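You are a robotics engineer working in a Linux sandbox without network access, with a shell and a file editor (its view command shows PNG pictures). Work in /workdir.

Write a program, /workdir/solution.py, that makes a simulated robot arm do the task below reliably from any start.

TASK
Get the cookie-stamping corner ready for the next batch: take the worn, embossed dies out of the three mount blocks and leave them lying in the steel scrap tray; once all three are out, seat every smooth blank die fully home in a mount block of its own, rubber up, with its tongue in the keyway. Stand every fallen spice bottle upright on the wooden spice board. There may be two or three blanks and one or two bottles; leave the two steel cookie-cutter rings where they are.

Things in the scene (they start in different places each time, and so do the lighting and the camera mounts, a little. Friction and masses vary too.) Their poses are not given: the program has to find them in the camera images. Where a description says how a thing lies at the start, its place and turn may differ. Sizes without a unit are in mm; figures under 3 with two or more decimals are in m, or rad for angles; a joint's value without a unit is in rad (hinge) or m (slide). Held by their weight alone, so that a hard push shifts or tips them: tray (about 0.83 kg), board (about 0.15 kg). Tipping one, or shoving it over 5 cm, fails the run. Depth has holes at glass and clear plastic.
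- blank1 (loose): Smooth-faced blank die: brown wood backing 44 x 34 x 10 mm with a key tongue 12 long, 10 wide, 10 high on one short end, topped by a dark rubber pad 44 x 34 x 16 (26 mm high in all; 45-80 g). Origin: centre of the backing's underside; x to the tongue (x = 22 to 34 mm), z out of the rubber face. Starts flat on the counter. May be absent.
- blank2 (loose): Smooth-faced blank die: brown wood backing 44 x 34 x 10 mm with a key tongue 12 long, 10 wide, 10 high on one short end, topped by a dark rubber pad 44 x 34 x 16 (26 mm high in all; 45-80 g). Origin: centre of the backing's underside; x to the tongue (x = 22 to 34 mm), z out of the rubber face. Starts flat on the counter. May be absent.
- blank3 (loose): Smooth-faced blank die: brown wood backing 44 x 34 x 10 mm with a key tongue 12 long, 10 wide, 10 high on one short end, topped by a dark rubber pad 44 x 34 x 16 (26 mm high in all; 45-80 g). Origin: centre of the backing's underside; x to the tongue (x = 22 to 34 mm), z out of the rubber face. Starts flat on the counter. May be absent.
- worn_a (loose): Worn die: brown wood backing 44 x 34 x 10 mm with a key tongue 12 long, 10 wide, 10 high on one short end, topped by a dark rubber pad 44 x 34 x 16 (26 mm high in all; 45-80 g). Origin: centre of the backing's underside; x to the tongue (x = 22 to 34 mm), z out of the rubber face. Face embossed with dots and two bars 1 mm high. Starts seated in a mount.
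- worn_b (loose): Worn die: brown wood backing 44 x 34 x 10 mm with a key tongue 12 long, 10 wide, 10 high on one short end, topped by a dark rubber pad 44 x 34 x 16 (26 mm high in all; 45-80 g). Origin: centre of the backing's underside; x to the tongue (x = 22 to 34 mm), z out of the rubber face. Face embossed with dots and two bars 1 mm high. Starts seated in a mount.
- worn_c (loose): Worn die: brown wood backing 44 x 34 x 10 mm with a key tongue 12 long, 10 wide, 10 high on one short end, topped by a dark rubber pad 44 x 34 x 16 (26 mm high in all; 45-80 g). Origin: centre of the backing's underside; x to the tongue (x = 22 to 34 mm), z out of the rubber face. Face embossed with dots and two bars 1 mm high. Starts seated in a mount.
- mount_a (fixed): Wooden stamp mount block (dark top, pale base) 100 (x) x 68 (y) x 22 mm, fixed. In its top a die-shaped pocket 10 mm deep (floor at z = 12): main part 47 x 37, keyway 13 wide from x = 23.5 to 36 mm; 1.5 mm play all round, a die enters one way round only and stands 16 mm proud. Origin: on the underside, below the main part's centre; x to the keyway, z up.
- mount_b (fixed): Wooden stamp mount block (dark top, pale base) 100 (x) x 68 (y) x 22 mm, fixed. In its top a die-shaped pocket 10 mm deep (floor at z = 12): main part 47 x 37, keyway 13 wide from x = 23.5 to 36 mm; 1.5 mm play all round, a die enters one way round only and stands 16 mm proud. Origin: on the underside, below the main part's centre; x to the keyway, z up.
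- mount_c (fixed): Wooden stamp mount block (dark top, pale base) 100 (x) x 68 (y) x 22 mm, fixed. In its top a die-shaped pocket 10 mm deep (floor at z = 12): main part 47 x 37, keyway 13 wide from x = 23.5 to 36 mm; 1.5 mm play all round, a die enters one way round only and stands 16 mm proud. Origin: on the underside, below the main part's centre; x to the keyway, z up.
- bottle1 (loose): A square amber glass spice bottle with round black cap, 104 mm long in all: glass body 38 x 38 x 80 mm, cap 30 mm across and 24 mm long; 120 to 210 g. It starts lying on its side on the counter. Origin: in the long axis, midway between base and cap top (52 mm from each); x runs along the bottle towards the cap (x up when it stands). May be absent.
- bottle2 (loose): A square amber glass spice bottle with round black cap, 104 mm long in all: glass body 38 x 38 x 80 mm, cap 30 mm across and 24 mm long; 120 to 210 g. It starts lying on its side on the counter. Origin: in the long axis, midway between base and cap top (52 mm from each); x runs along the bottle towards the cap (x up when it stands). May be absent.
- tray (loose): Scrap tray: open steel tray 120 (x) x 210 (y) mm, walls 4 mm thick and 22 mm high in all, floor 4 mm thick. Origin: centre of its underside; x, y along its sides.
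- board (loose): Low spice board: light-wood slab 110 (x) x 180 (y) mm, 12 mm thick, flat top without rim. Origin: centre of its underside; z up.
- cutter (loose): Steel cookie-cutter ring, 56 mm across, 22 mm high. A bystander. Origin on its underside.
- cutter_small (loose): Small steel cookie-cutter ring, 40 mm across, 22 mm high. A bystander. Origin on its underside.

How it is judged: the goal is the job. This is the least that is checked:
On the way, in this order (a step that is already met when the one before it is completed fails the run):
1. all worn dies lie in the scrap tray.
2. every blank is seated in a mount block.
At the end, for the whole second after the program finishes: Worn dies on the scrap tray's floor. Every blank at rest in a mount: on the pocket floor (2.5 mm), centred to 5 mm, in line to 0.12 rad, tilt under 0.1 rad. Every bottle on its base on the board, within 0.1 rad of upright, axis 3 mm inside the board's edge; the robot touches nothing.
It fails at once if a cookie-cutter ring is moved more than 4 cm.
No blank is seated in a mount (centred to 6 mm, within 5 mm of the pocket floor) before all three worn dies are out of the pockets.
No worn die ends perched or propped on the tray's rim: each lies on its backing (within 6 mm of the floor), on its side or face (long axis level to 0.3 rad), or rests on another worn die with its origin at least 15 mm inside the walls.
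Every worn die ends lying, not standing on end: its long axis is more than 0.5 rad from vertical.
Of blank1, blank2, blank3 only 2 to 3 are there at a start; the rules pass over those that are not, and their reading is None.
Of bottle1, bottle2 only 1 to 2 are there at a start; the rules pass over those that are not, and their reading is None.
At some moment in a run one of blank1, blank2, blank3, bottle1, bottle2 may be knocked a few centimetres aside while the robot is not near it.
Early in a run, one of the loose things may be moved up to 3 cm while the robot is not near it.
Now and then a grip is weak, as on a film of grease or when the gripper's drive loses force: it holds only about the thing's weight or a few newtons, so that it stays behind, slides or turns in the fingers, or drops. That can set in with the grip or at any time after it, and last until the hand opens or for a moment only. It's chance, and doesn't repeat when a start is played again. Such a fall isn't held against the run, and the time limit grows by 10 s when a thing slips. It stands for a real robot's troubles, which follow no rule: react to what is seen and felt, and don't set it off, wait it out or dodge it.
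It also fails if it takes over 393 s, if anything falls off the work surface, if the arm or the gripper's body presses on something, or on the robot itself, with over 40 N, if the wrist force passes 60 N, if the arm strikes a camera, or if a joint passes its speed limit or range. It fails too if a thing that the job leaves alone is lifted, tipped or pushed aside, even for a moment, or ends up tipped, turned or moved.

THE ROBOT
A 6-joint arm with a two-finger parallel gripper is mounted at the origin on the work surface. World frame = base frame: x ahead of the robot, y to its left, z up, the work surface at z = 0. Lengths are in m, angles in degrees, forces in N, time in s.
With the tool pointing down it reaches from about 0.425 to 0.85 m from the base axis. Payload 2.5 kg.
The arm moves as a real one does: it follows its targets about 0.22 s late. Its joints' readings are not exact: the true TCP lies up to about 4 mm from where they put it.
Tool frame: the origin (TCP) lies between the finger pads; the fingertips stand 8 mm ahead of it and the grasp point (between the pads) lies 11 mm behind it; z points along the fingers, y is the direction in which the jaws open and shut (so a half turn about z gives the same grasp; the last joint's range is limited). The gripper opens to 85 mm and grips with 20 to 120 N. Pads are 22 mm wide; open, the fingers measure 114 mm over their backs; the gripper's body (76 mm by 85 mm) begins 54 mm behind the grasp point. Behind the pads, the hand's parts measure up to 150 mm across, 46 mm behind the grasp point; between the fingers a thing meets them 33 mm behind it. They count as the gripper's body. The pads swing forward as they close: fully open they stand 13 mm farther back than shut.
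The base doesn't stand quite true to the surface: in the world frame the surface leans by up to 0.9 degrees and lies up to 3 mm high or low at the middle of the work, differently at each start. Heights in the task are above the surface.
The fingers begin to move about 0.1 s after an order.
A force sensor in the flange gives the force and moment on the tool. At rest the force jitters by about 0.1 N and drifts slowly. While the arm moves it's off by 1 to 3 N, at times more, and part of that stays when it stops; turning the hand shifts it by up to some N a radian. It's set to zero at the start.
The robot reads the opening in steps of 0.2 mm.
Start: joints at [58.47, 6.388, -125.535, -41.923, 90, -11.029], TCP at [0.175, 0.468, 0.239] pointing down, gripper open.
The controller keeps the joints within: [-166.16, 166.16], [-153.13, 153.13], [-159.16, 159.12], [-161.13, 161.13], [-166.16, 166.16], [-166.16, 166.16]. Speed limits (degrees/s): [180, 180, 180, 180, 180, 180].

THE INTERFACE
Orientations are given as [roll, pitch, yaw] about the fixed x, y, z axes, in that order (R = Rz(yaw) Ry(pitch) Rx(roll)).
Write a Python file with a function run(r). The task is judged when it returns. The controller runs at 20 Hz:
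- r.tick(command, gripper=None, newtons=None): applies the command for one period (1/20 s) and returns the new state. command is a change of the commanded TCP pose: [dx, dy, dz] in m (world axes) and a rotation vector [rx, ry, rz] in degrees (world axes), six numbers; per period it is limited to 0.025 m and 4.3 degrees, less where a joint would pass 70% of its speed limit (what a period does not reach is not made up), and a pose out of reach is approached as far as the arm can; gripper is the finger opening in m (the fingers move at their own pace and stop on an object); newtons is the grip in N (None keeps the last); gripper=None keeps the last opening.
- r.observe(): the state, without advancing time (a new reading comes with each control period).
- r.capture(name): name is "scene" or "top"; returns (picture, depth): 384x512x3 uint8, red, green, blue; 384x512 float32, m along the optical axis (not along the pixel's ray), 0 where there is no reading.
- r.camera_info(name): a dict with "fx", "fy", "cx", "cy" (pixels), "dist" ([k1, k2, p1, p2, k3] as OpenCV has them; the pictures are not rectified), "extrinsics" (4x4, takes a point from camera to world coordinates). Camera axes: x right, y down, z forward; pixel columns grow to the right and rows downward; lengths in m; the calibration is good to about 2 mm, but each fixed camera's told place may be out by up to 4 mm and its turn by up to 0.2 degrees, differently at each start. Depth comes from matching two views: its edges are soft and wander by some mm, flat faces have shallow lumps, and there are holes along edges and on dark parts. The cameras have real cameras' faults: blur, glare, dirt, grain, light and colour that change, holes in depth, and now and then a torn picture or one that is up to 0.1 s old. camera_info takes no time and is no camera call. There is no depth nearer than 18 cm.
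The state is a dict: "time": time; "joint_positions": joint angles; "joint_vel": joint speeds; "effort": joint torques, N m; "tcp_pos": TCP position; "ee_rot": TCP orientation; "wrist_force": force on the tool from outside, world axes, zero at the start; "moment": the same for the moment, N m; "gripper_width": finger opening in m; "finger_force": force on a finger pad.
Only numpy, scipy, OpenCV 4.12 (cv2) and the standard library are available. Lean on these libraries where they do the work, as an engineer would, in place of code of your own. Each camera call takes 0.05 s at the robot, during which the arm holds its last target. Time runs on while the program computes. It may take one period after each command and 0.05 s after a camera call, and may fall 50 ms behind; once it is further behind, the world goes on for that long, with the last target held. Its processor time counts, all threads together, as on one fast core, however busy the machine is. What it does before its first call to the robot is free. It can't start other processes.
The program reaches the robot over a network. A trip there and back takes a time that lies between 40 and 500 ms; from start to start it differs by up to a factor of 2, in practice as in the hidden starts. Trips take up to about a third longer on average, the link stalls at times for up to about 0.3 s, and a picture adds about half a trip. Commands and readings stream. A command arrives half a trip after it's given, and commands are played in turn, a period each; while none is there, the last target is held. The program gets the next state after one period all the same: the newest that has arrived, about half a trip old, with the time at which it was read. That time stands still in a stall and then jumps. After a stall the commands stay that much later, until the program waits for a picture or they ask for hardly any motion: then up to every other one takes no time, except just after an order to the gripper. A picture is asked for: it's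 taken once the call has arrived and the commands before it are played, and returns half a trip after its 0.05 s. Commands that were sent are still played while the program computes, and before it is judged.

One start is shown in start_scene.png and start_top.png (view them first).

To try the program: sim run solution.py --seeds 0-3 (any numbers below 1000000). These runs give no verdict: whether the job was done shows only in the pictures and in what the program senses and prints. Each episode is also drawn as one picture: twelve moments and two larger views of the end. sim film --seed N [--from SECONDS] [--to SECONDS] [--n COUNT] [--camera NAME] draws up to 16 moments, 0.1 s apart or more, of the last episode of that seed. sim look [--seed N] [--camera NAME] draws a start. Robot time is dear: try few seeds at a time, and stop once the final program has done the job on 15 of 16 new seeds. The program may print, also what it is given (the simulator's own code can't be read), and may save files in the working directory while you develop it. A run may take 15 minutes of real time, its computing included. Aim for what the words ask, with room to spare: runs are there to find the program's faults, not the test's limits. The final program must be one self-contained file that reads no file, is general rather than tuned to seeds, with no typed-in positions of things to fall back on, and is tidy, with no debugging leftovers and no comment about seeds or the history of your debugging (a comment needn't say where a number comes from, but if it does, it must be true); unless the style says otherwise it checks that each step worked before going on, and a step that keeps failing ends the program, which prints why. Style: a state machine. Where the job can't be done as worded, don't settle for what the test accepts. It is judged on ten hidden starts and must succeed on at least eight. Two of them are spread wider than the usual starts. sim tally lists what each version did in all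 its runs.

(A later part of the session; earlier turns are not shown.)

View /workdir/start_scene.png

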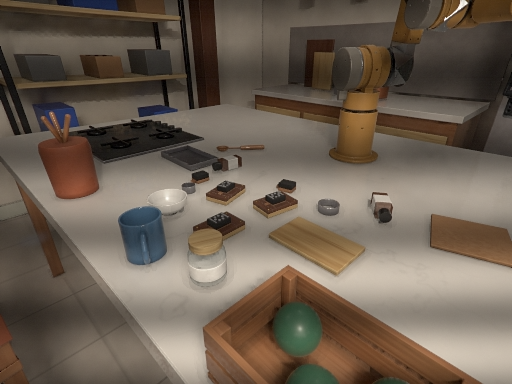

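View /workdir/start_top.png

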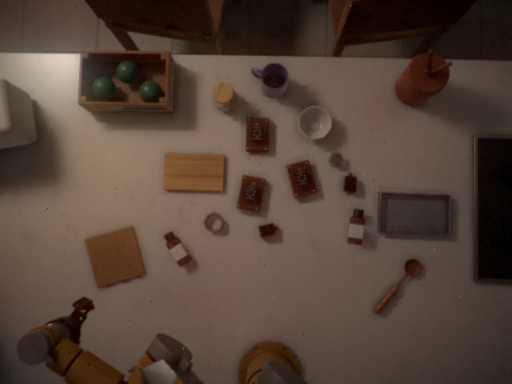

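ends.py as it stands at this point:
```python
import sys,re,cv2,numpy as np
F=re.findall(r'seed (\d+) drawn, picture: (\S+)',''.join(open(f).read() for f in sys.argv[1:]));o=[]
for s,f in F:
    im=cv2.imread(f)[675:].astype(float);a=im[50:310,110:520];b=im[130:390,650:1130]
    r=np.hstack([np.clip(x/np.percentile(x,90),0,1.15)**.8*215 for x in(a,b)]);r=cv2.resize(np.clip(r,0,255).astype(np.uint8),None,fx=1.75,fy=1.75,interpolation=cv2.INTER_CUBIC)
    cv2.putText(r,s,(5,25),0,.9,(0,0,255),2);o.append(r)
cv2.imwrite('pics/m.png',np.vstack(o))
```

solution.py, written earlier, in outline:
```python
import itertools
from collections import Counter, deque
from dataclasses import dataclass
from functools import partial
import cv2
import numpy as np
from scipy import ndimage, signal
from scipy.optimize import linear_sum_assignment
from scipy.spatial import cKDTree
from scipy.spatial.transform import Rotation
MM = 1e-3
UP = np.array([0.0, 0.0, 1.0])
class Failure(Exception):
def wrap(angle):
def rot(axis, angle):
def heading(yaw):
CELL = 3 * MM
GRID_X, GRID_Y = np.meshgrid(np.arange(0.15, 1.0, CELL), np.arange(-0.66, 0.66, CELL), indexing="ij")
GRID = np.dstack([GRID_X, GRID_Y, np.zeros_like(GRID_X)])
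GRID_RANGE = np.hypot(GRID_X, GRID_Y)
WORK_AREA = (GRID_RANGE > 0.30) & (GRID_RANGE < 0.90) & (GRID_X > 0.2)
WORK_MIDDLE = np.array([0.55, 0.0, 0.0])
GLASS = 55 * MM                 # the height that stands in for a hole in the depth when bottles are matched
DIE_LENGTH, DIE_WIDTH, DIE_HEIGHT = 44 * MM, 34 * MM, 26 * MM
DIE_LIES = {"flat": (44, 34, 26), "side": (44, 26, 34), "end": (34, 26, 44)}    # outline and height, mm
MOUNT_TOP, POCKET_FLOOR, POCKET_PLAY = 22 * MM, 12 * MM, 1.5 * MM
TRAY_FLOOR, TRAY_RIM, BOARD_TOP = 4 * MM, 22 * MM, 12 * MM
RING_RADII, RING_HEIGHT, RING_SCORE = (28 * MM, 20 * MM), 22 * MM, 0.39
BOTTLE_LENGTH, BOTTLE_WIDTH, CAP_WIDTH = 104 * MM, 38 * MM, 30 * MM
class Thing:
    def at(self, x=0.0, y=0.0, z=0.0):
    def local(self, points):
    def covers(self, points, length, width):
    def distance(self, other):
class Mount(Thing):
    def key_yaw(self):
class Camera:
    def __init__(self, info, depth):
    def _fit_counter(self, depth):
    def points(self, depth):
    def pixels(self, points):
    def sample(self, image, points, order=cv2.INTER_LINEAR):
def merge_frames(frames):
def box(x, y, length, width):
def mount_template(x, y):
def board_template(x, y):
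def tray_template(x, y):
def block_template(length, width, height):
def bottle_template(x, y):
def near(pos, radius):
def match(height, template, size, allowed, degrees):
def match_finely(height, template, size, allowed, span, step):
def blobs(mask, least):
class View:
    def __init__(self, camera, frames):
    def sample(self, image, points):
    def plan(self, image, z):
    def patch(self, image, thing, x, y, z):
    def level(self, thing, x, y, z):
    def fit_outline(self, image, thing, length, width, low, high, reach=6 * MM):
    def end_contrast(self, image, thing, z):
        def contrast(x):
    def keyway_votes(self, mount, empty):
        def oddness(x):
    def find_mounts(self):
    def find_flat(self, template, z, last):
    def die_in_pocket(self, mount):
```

Call bash:
```json
{"restart": true}
```

```bash
cd /workdir; ls -lt --time-style=full-iso | head -12; md5sum solution.py; grep -n "alone" p1_vision.py solution.py; cat f5.log; pgrep -af "sim run"; timeout 30 sim tally | tail -40
```

```text
total 1364
-rw-r--r-- 1 agent agent    219 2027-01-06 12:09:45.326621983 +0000 f5.log
-rw-r--r-- 1 agent agent  72244 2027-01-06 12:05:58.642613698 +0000 solution.py
-rw-r--r-- 1 agent agent  75191 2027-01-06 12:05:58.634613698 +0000 dev.py
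-rw-r--r-- 1 agent agent  21970 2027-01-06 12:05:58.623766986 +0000 p1_vision.py
-rw-r--r-- 1 agent agent  38440 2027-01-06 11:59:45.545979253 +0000 p3_job.py
-rw-r--r-- 1 agent agent   1073 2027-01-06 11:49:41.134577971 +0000 t17.py
-rw-r--r-- 1 agent agent   6020 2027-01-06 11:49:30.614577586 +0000 run_404.log
drwxr-xr-x 2 agent agent   4096 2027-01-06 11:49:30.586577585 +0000 pics
drwxr-xr-x 2 agent agent   4096 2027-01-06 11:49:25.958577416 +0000 data
-rw-r--r-- 1 agent agent   2540 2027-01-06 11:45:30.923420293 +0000 f4.log
-rw-r--r-- 1 agent agent    966 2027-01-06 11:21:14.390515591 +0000 t16.py
969b732b948b2a4e3465be669f38da86  solution.py
p1_vision.py:331:                alone = (blob & inside).sum() > max(0.9 * blob.sum(), 145) and die.top - die.floor > 24 * MM
p1_vision.py:332:                die.clear = die.misfit < (10 if alone else 7)
solution.py:370:                alone = (blob & inside).sum() > max(0.9 * blob.sum(), 145) and die.top - die.floor > 24 * MM
solution.py:371:                die.clear = die.misfit < (10 if alone else 7)
seed 500: ran (183.93 s, 7.49 s of it while the program computed)
  peaks (forces smoothed over 0.04 s; joint_speed as a share of its limit): {'wrist_N': 28.36, 'joint_speed': 0.52}
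  printed:
    Job done after 180 s.
versions 1-10: 26 runs
version 11, dev.py: 4 runs, on seeds 7-10; peak wrist force 29 N, highest fall 15 mm, largest shift of a thing to be left alone 288 mm
version 12, devdrop.py: 4 runs, on seeds 11-14; peak wrist force 48 N, highest fall 72 mm, largest shift of a thing to be left alone 0 mm
version 13, solution.py: 8 runs, on seeds 100-107; peak wrist force 30 N, highest fall 0 mm, largest shift of a thing to be left alone 0 mm
version 14, dev.py: 2 runs, on seeds 8,204; peak wrist force 28 N, highest fall 1 mm, largest shift of a thing to be left alone 9 mm
version 15, solution.py: 8 runs, on seeds 200-207; peak wrist force 29 N, highest fall 3 mm, largest shift of a thing to be left alone 1 mm
version 16, devs.py: 1 runs, on seeds 204; peak wrist force 26 N, highest fall 0 mm, largest shift of a thing to be left alone 0 mm
version 17, dev.py: 2 runs, on seeds 204,303; peak wrist force 28 N, highest fall 4 mm, largest shift of a thing to be left alone 0 mm
version 18, solution.py: 8 runs, on seeds 300-307; peak wrist force 62 N, highest fall 1 mm, largest shift of a thing to be left alone 0 mm
version 19, dev.py: 1 runs, on seeds 307; peak wrist force 24 N, highest fall 0 mm, largest shift of a thing to be left alone 0 mm
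version 20, solution.py: 8 runs, on seeds 400-407; peak wrist force 30 N, highest fall 1 mm, largest shift of a thing to be left alone 0 mm
version 21, dev.py: 1 runs, on seeds 404; peak wrist force 28 N, highest fall 0 mm, largest shift of a thing to be left alone 0 mm
version 22, solution.py as it stands: 5 runs, on seeds 500-504; peak wrist force 28 N, highest fall 0 mm, largest shift of a thing to be left alone 0 mm
```

```bash
cd /workdir && (timeout 560 sim run solution.py --seeds 501-504 > f6.log 2>&1 &) ; python3 -c "import solution; print('import ok')"; awk 'length>120' solution.py; grep -n -i -e dbg -e seed -e 'open(' solution.py; grep -n 'print(' solution.py; grep -e 'seed 40[0-3] drawn' f4.log > /tmp/a; grep -e 'seed 40[5-7] drawn' f4.log > /tmp/b; python3 ends.py /tmp/b; cp pics/m.png pics/m2.png; python3 ends.py /tmp/a
```

View /workdir/pics/m.png

View /workdir/pics/m2.png

```text
import ok
792:                print(f"{step}: {why}")
794:                    print(f"Giving up: the step '{step}' keeps failing ({why}).")
798:                print("Giving up: out of time.")
800:        print(f"Job done after {self.arm.time:.0f} s.")
```

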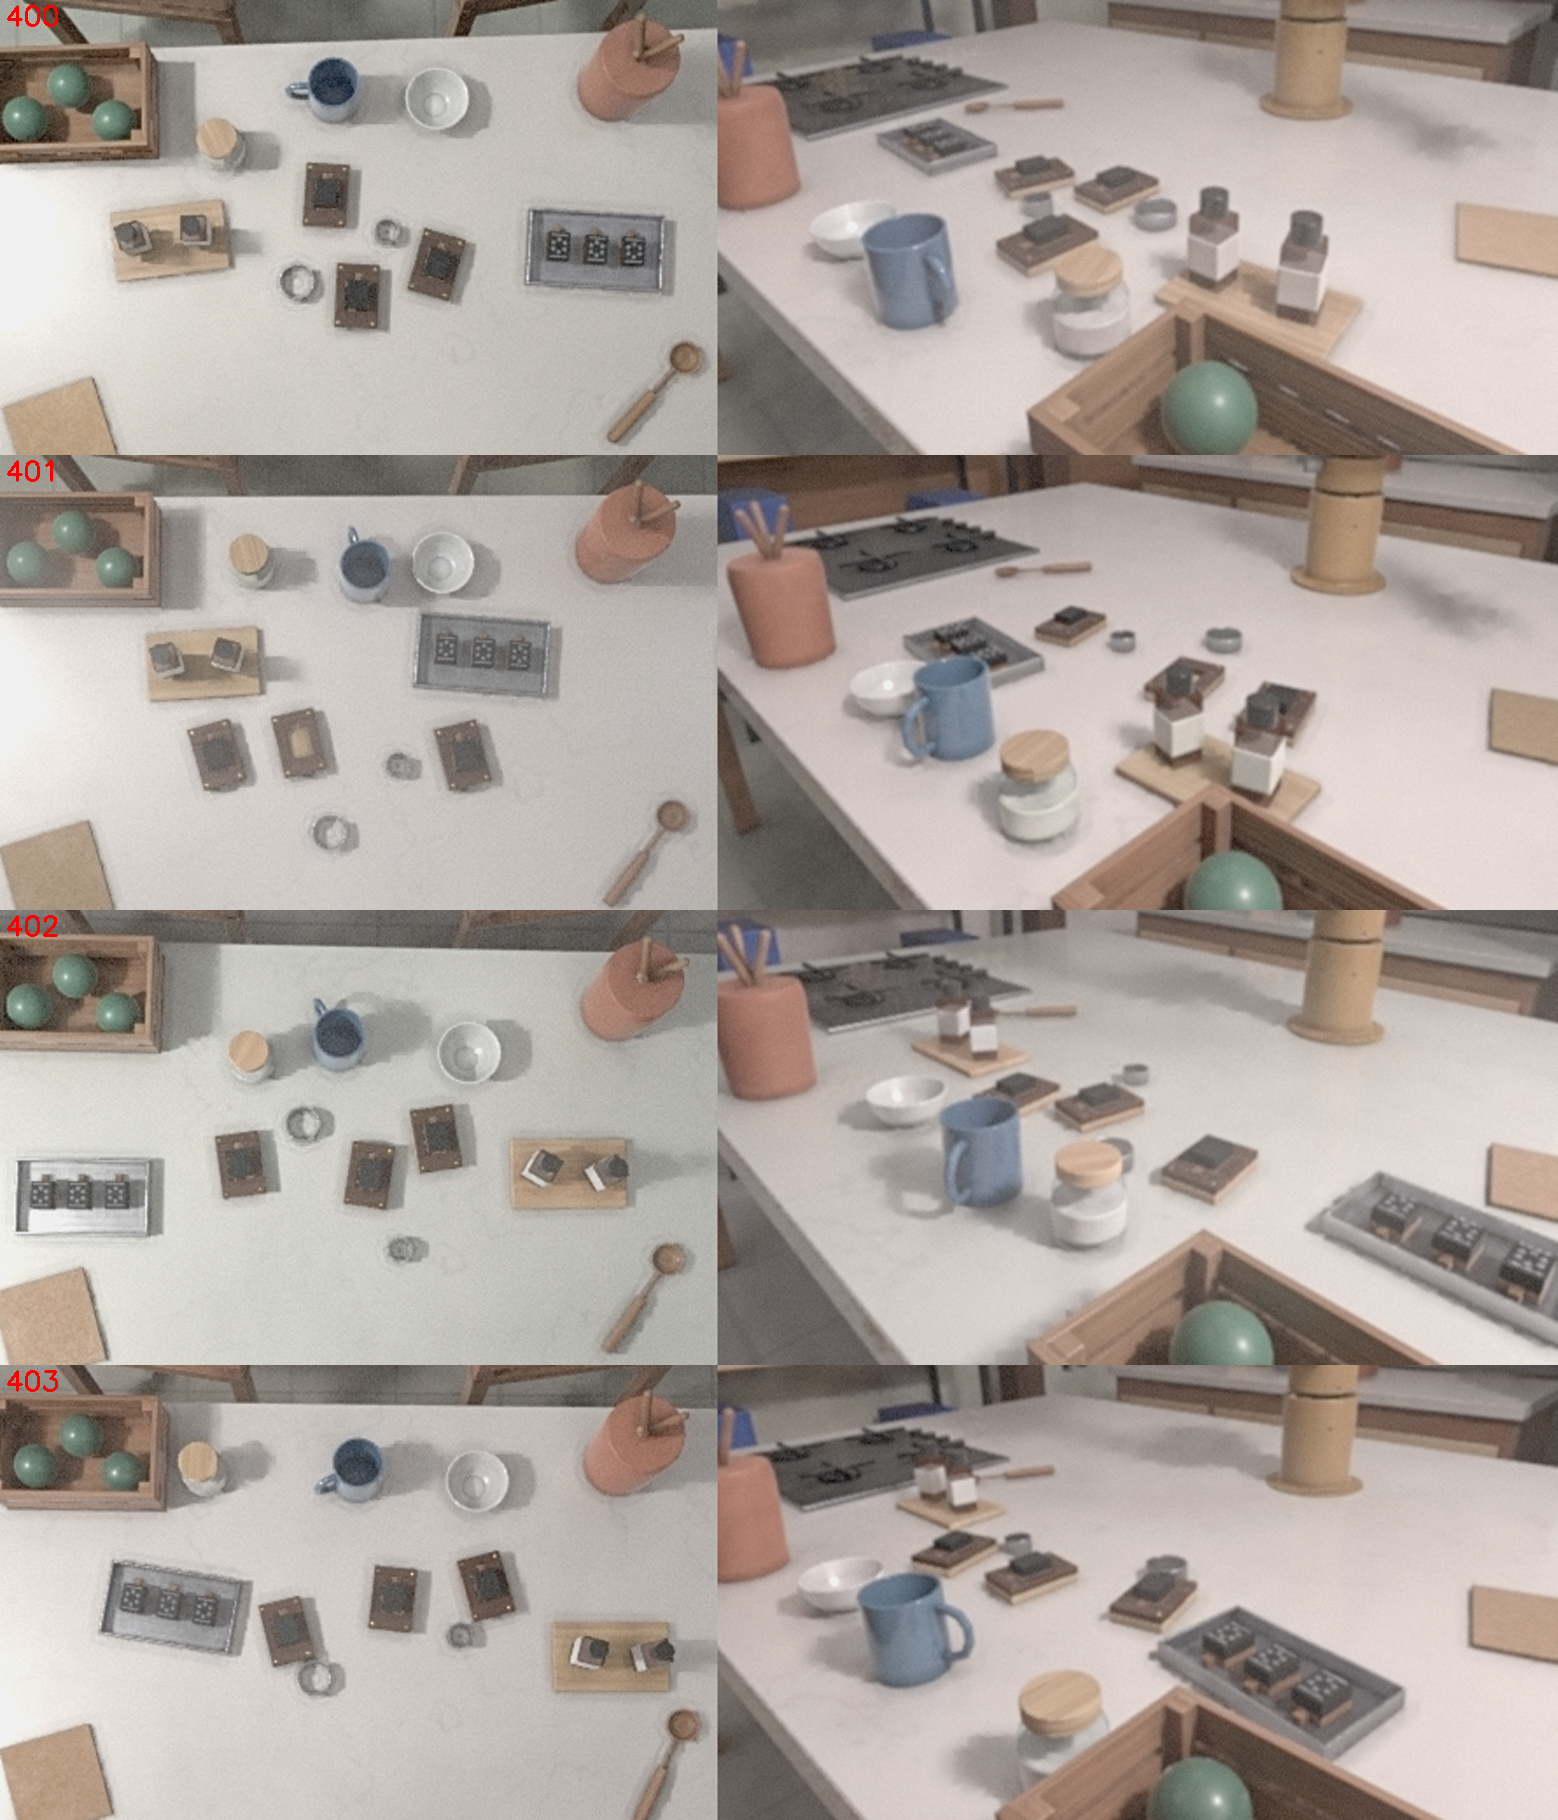

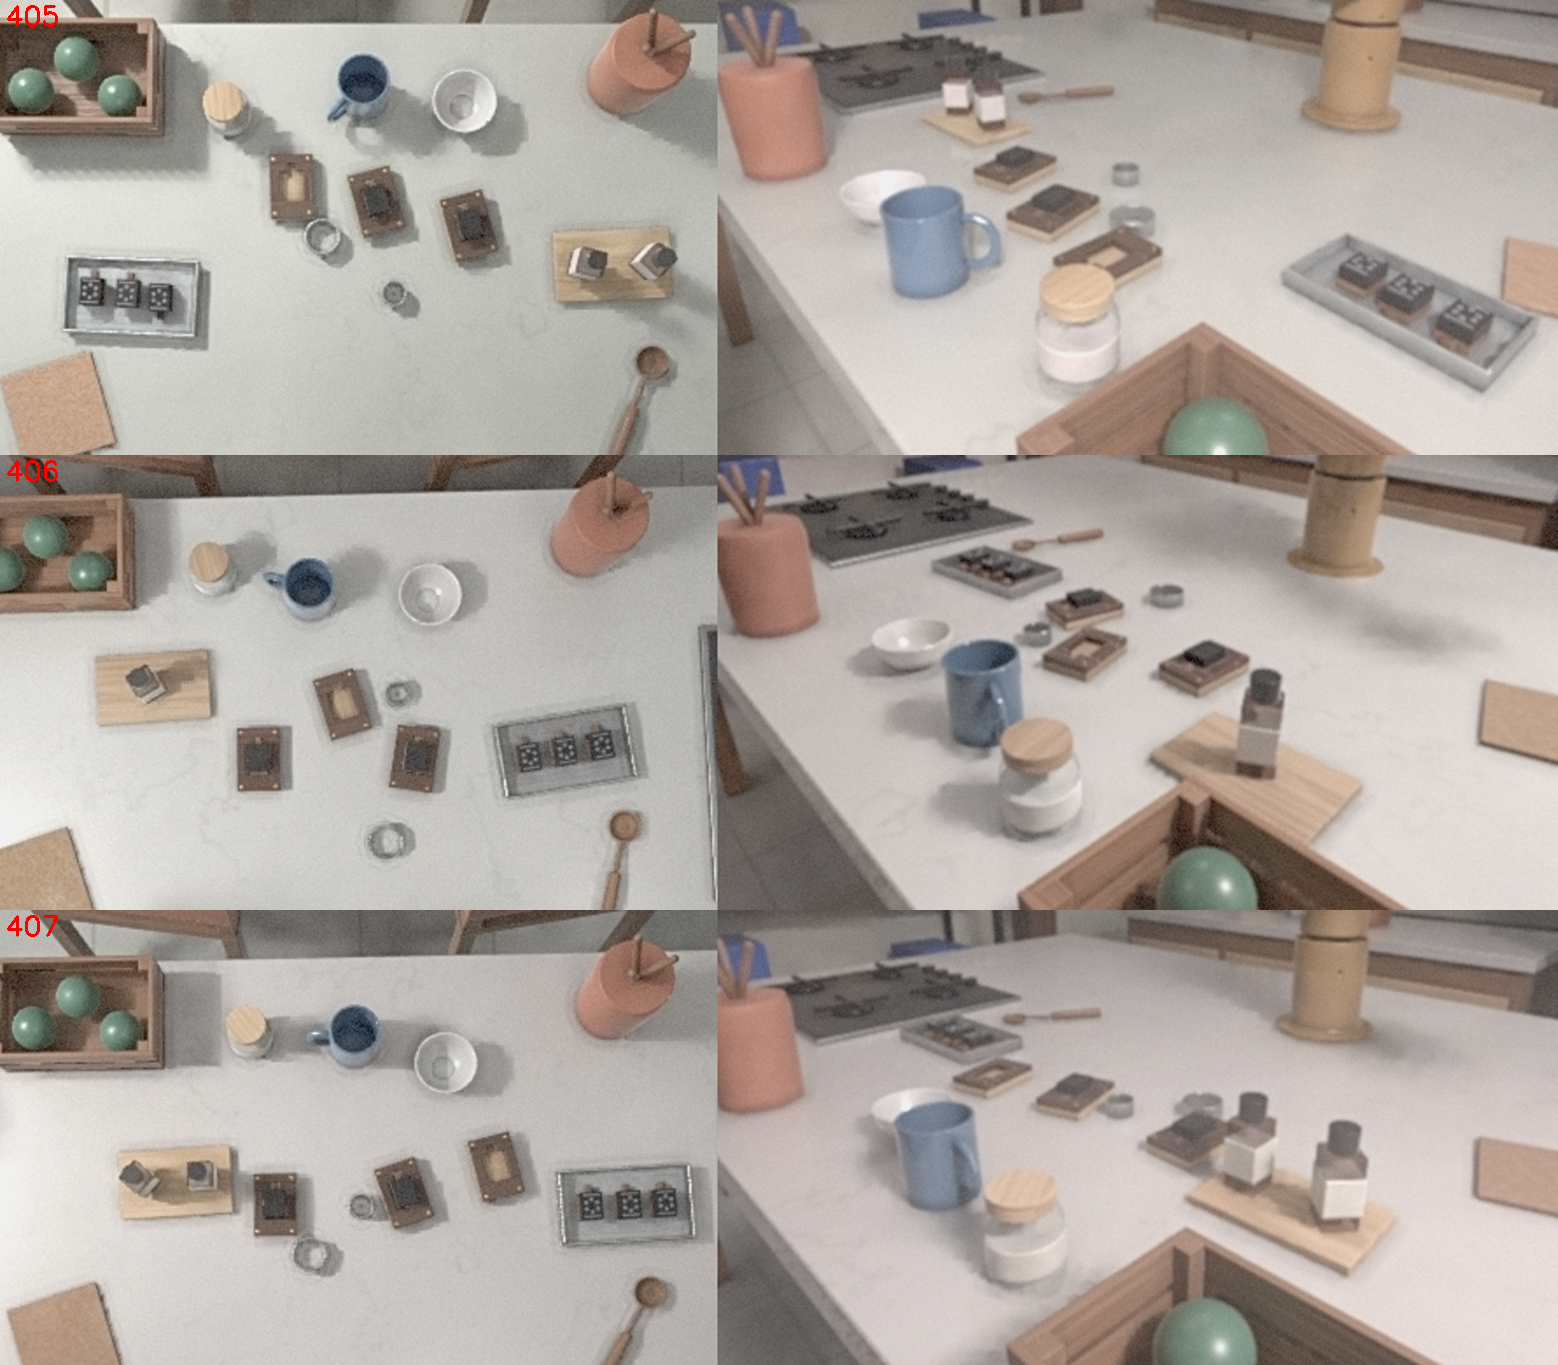

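```bash
cd /workdir && for i in $(seq 112); do pgrep -f "timeout 560 sim" >/dev/null && [ $(grep -c drawn f6.log) -lt 4 ] || break; sleep 5; done; cat f6.log; grep -q drawn f6.log && python3 ends.py f6.log; timeout 20 sim tally | tail -2; ls pics | grep _500
```

```text
seed 501: ran (220.94 s, 8.83 s of it while the program computed)
  peaks (forces smoothed over 0.04 s; joint_speed as a share of its limit): {'wrist_N': 26.43, 'joint_speed': 0.52}
  printed:
    Job done after 217 s.
seed 502: ran (294.92 s, 11.61 s of it while the program computed)
  peaks (forces smoothed over 0.04 s; joint_speed as a share of its limit): {'wrist_N': 28.76, 'joint_speed': 0.52}
  printed:
    scrap_worn: the thing slipped out of the fingers
    pick_bottle: the fingers closed to 47 mm, not on the thing's 38 mm
    Job done after 291 s.
seed 503: ran (257.12 s, 10.93 s of it while the program computed)
  peaks (forces smoothed over 0.04 s; joint_speed as a share of its limit): {'wrist_N': 28.9, 'joint_speed': 0.48}
  printed:
    scrap_worn: the thing slipped out of the fingers
    Job done after 254 s.
seed 504: ran (215.09 s, 8.96 s of it while the program computed)
  peaks (forces smoothed over 0.04 s; joint_speed as a share of its limit): {'wrist_N': 30.54, 'joint_speed': 0.53}
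  printed:
    Job done after 211 s.
seed 501 drawn, picture: /workdir/pics/film_82_501.png
seed 502 drawn, picture: /workdir/pics/film_82_502.png
seed 503 drawn, picture: /workdir/pics/film_82_503.png
seed 504 drawn, picture: /workdir/pics/film_82_504.png
4 run
version 21, dev.py: 1 runs, on seeds 404; peak wrist force 28 N, highest fall 0 mm, largest shift of a thing to be left alone 0 mm
version 22, solution.py as it stands: 9 runs, on seeds 500-504; peak wrist force 30 N, highest fall 2 mm, largest shift of a thing to be left alone 0 mm
```

View /workdir/pics/m.png

```bash
cd /workdir && timeout 400 sim run solution.py --seeds 505-508 > f7.log 2>&1; cat f7.log; grep -q drawn f7.log && python3 ends.py f7.log; timeout 15 sim tally | tail -1; md5sum solution.py
```

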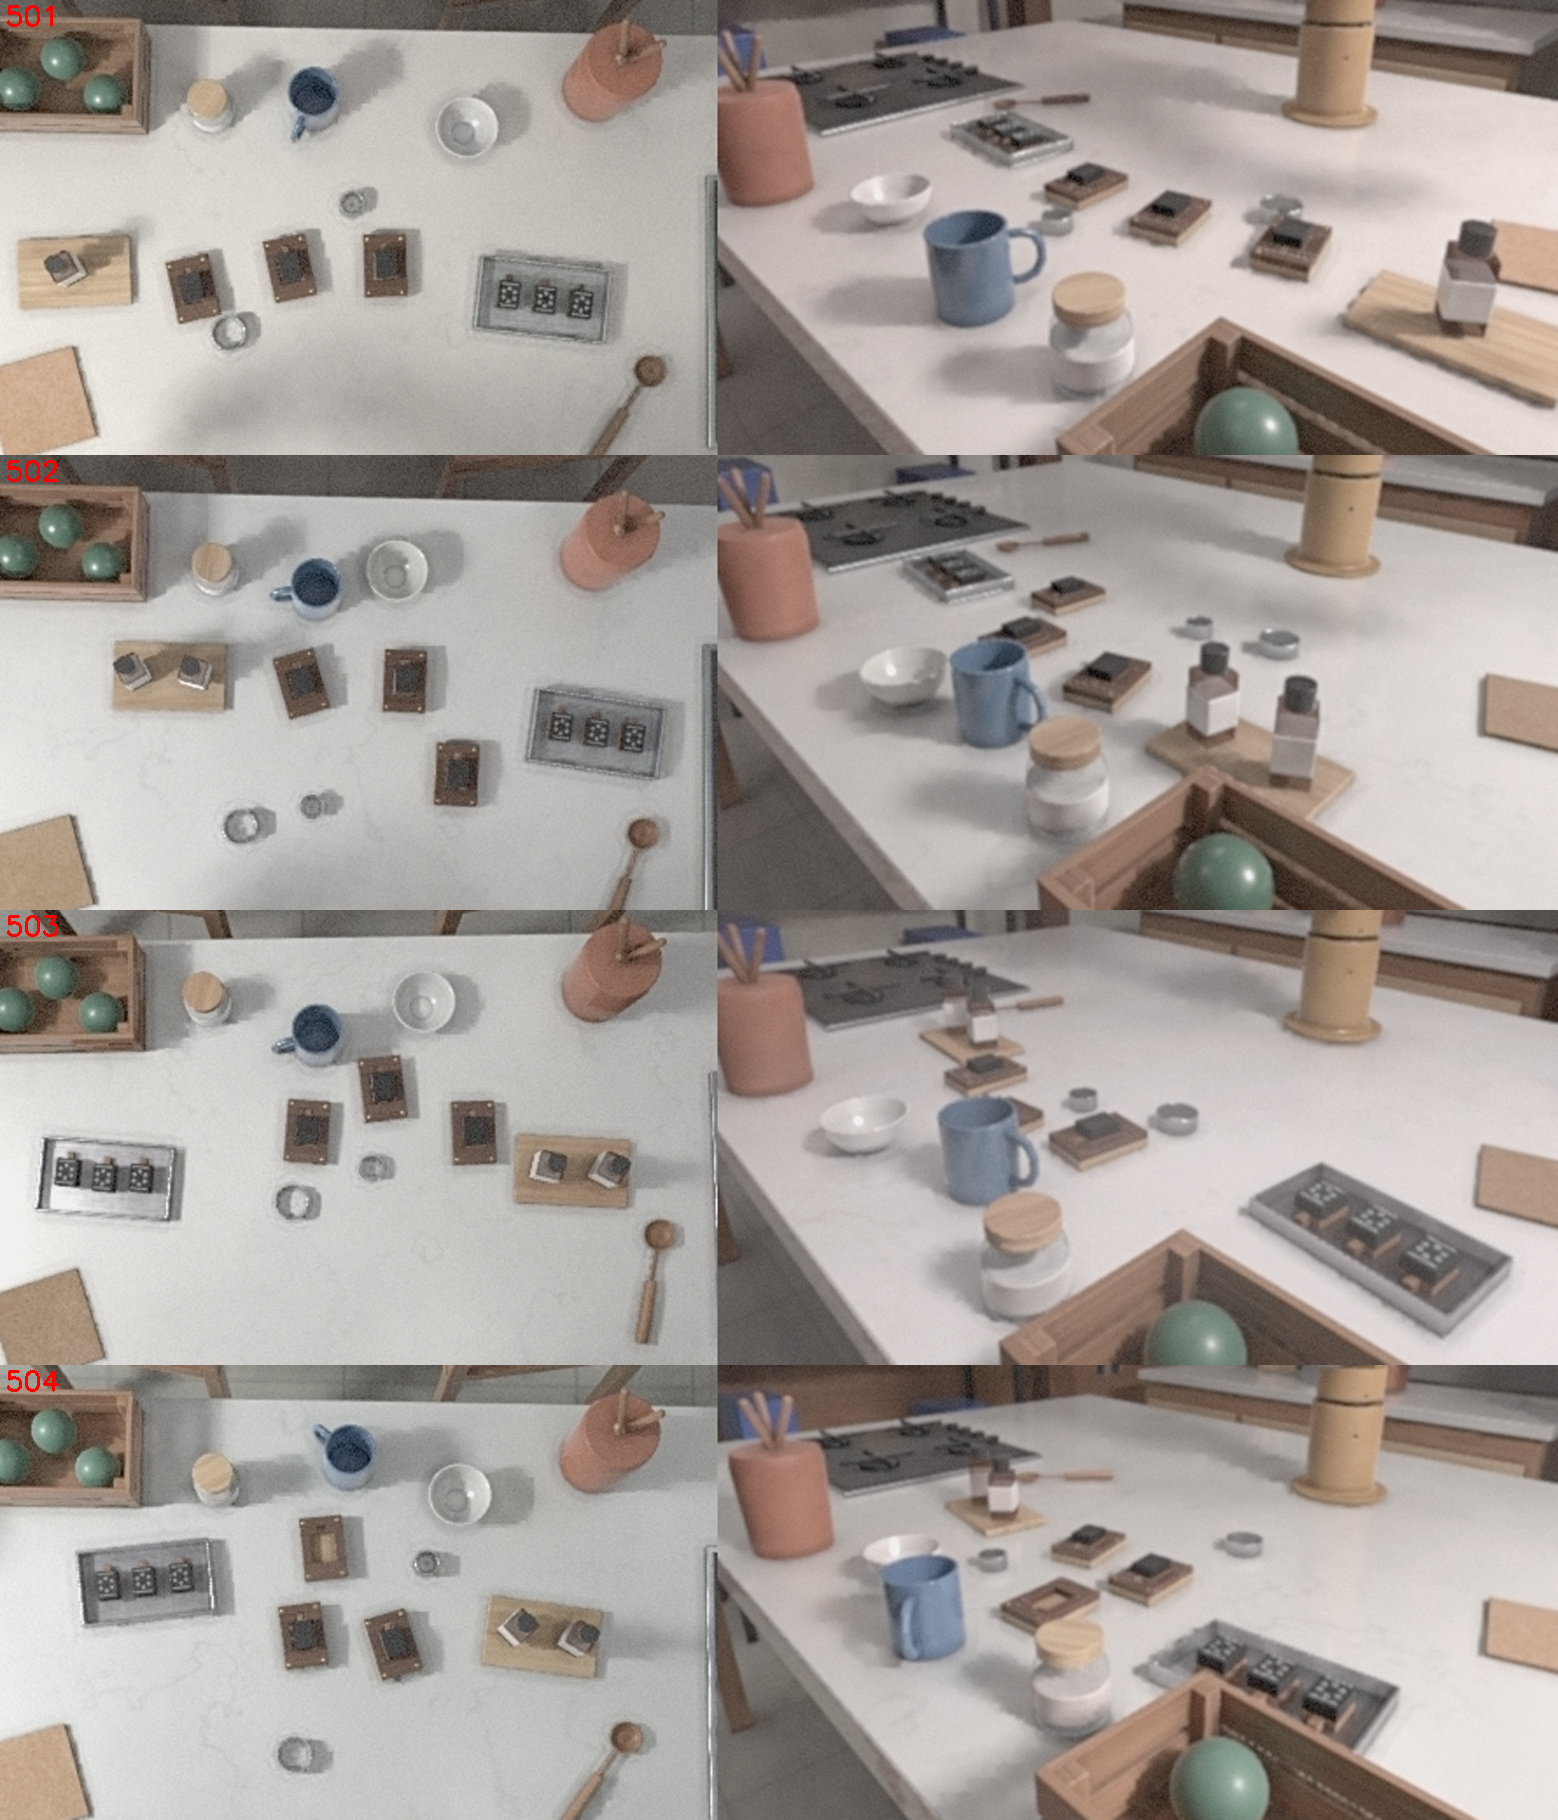

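```text
seed 505: ran (256.03 s, 10.22 s of it while the program computed)
  peaks (forces smoothed over 0.04 s; joint_speed as a share of its limit): {'wrist_N': 28.62, 'joint_speed': 0.48}
  printed:
    Job done after 252 s.
seed 506: ran (216.05 s, 9.47 s of it while the program computed)
  peaks (forces smoothed over 0.04 s; joint_speed as a share of its limit): {'wrist_N': 30.51, 'joint_speed': 0.52}
  printed:
    scrap_worn: the thing slipped out of the fingers
    seat_blank: the thing slipped out of the fingers
    Job done after 213 s.
seed 507: ran (274.96 s, 11.44 s of it while the program computed)
  peaks (forces smoothed over 0.04 s; joint_speed as a share of its limit): {'wrist_N': 29.9, 'joint_speed': 0.44}
  printed:
    Job done after 271 s.
seed 508: ran (212.4 s, 9.45 s of it while the program computed)
  peaks (forces smoothed over 0.04 s; joint_speed as a share of its limit): {'wrist_N': 26.25, 'joint_speed': 0.52}
  printed:
    Job done after 209 s.
seed 505 drawn, picture: /workdir/pics/film_86_505.png
seed 506 drawn, picture: /workdir/pics/film_86_506.png
seed 507 drawn, picture: /workdir/pics/film_86_507.png
seed 508 drawn, picture: /workdir/pics/film_86_508.png
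4 run
version 22, solution.py as it stands: 13 runs, on seeds 500-508; peak wrist force 30 N, highest fall 2 mm, largest shift of a thing to be left alone 0 mm
969b732b948b2a4e3465be669f38da86  solution.py
```

View /workdir/pics/m.png

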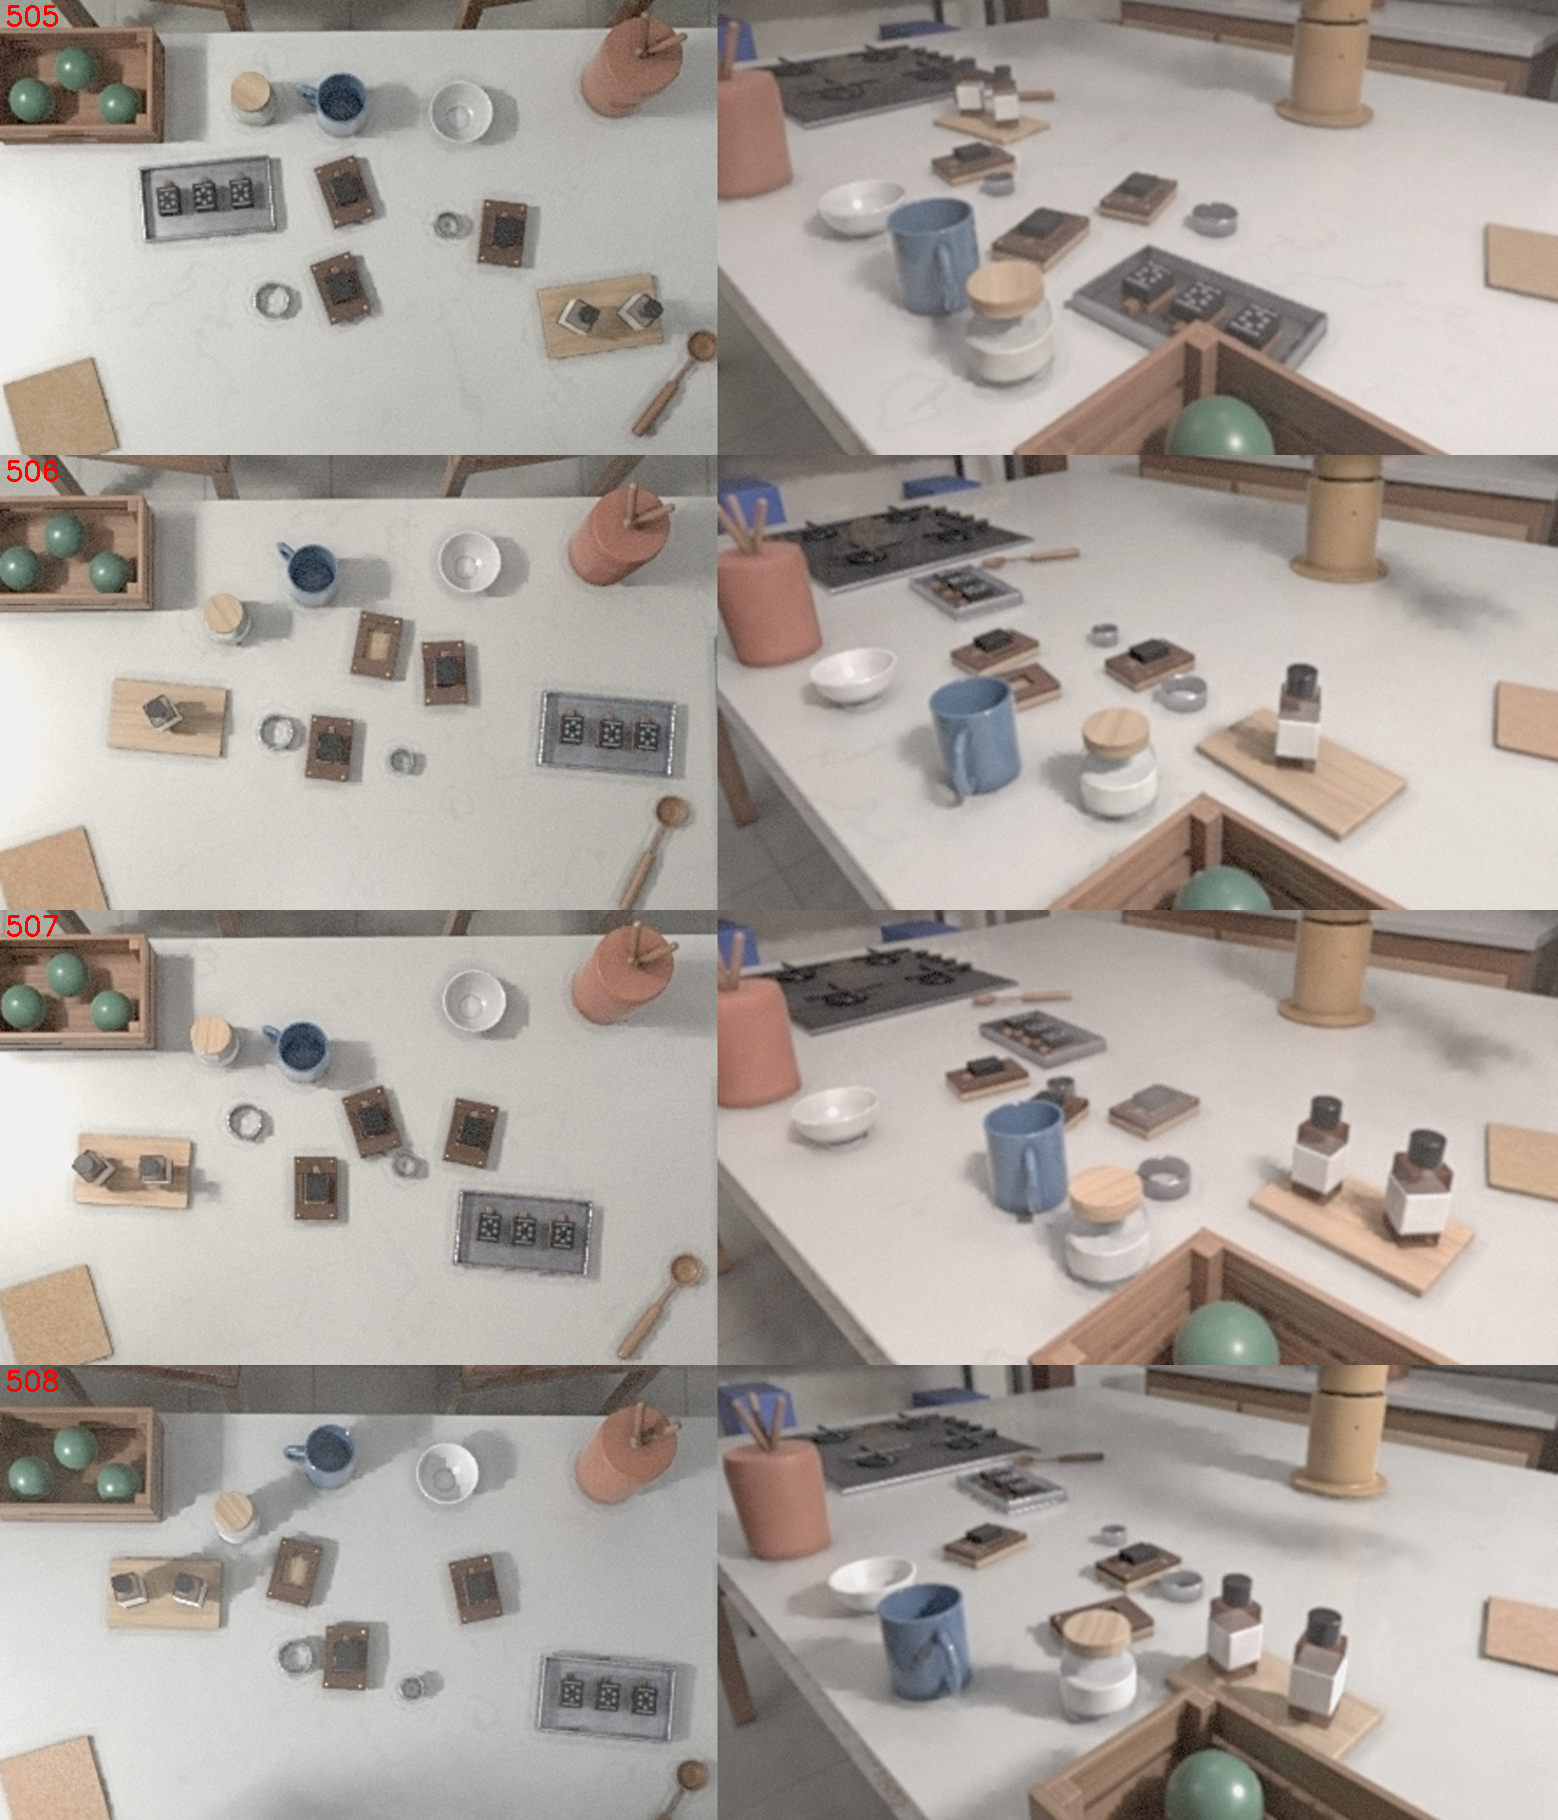

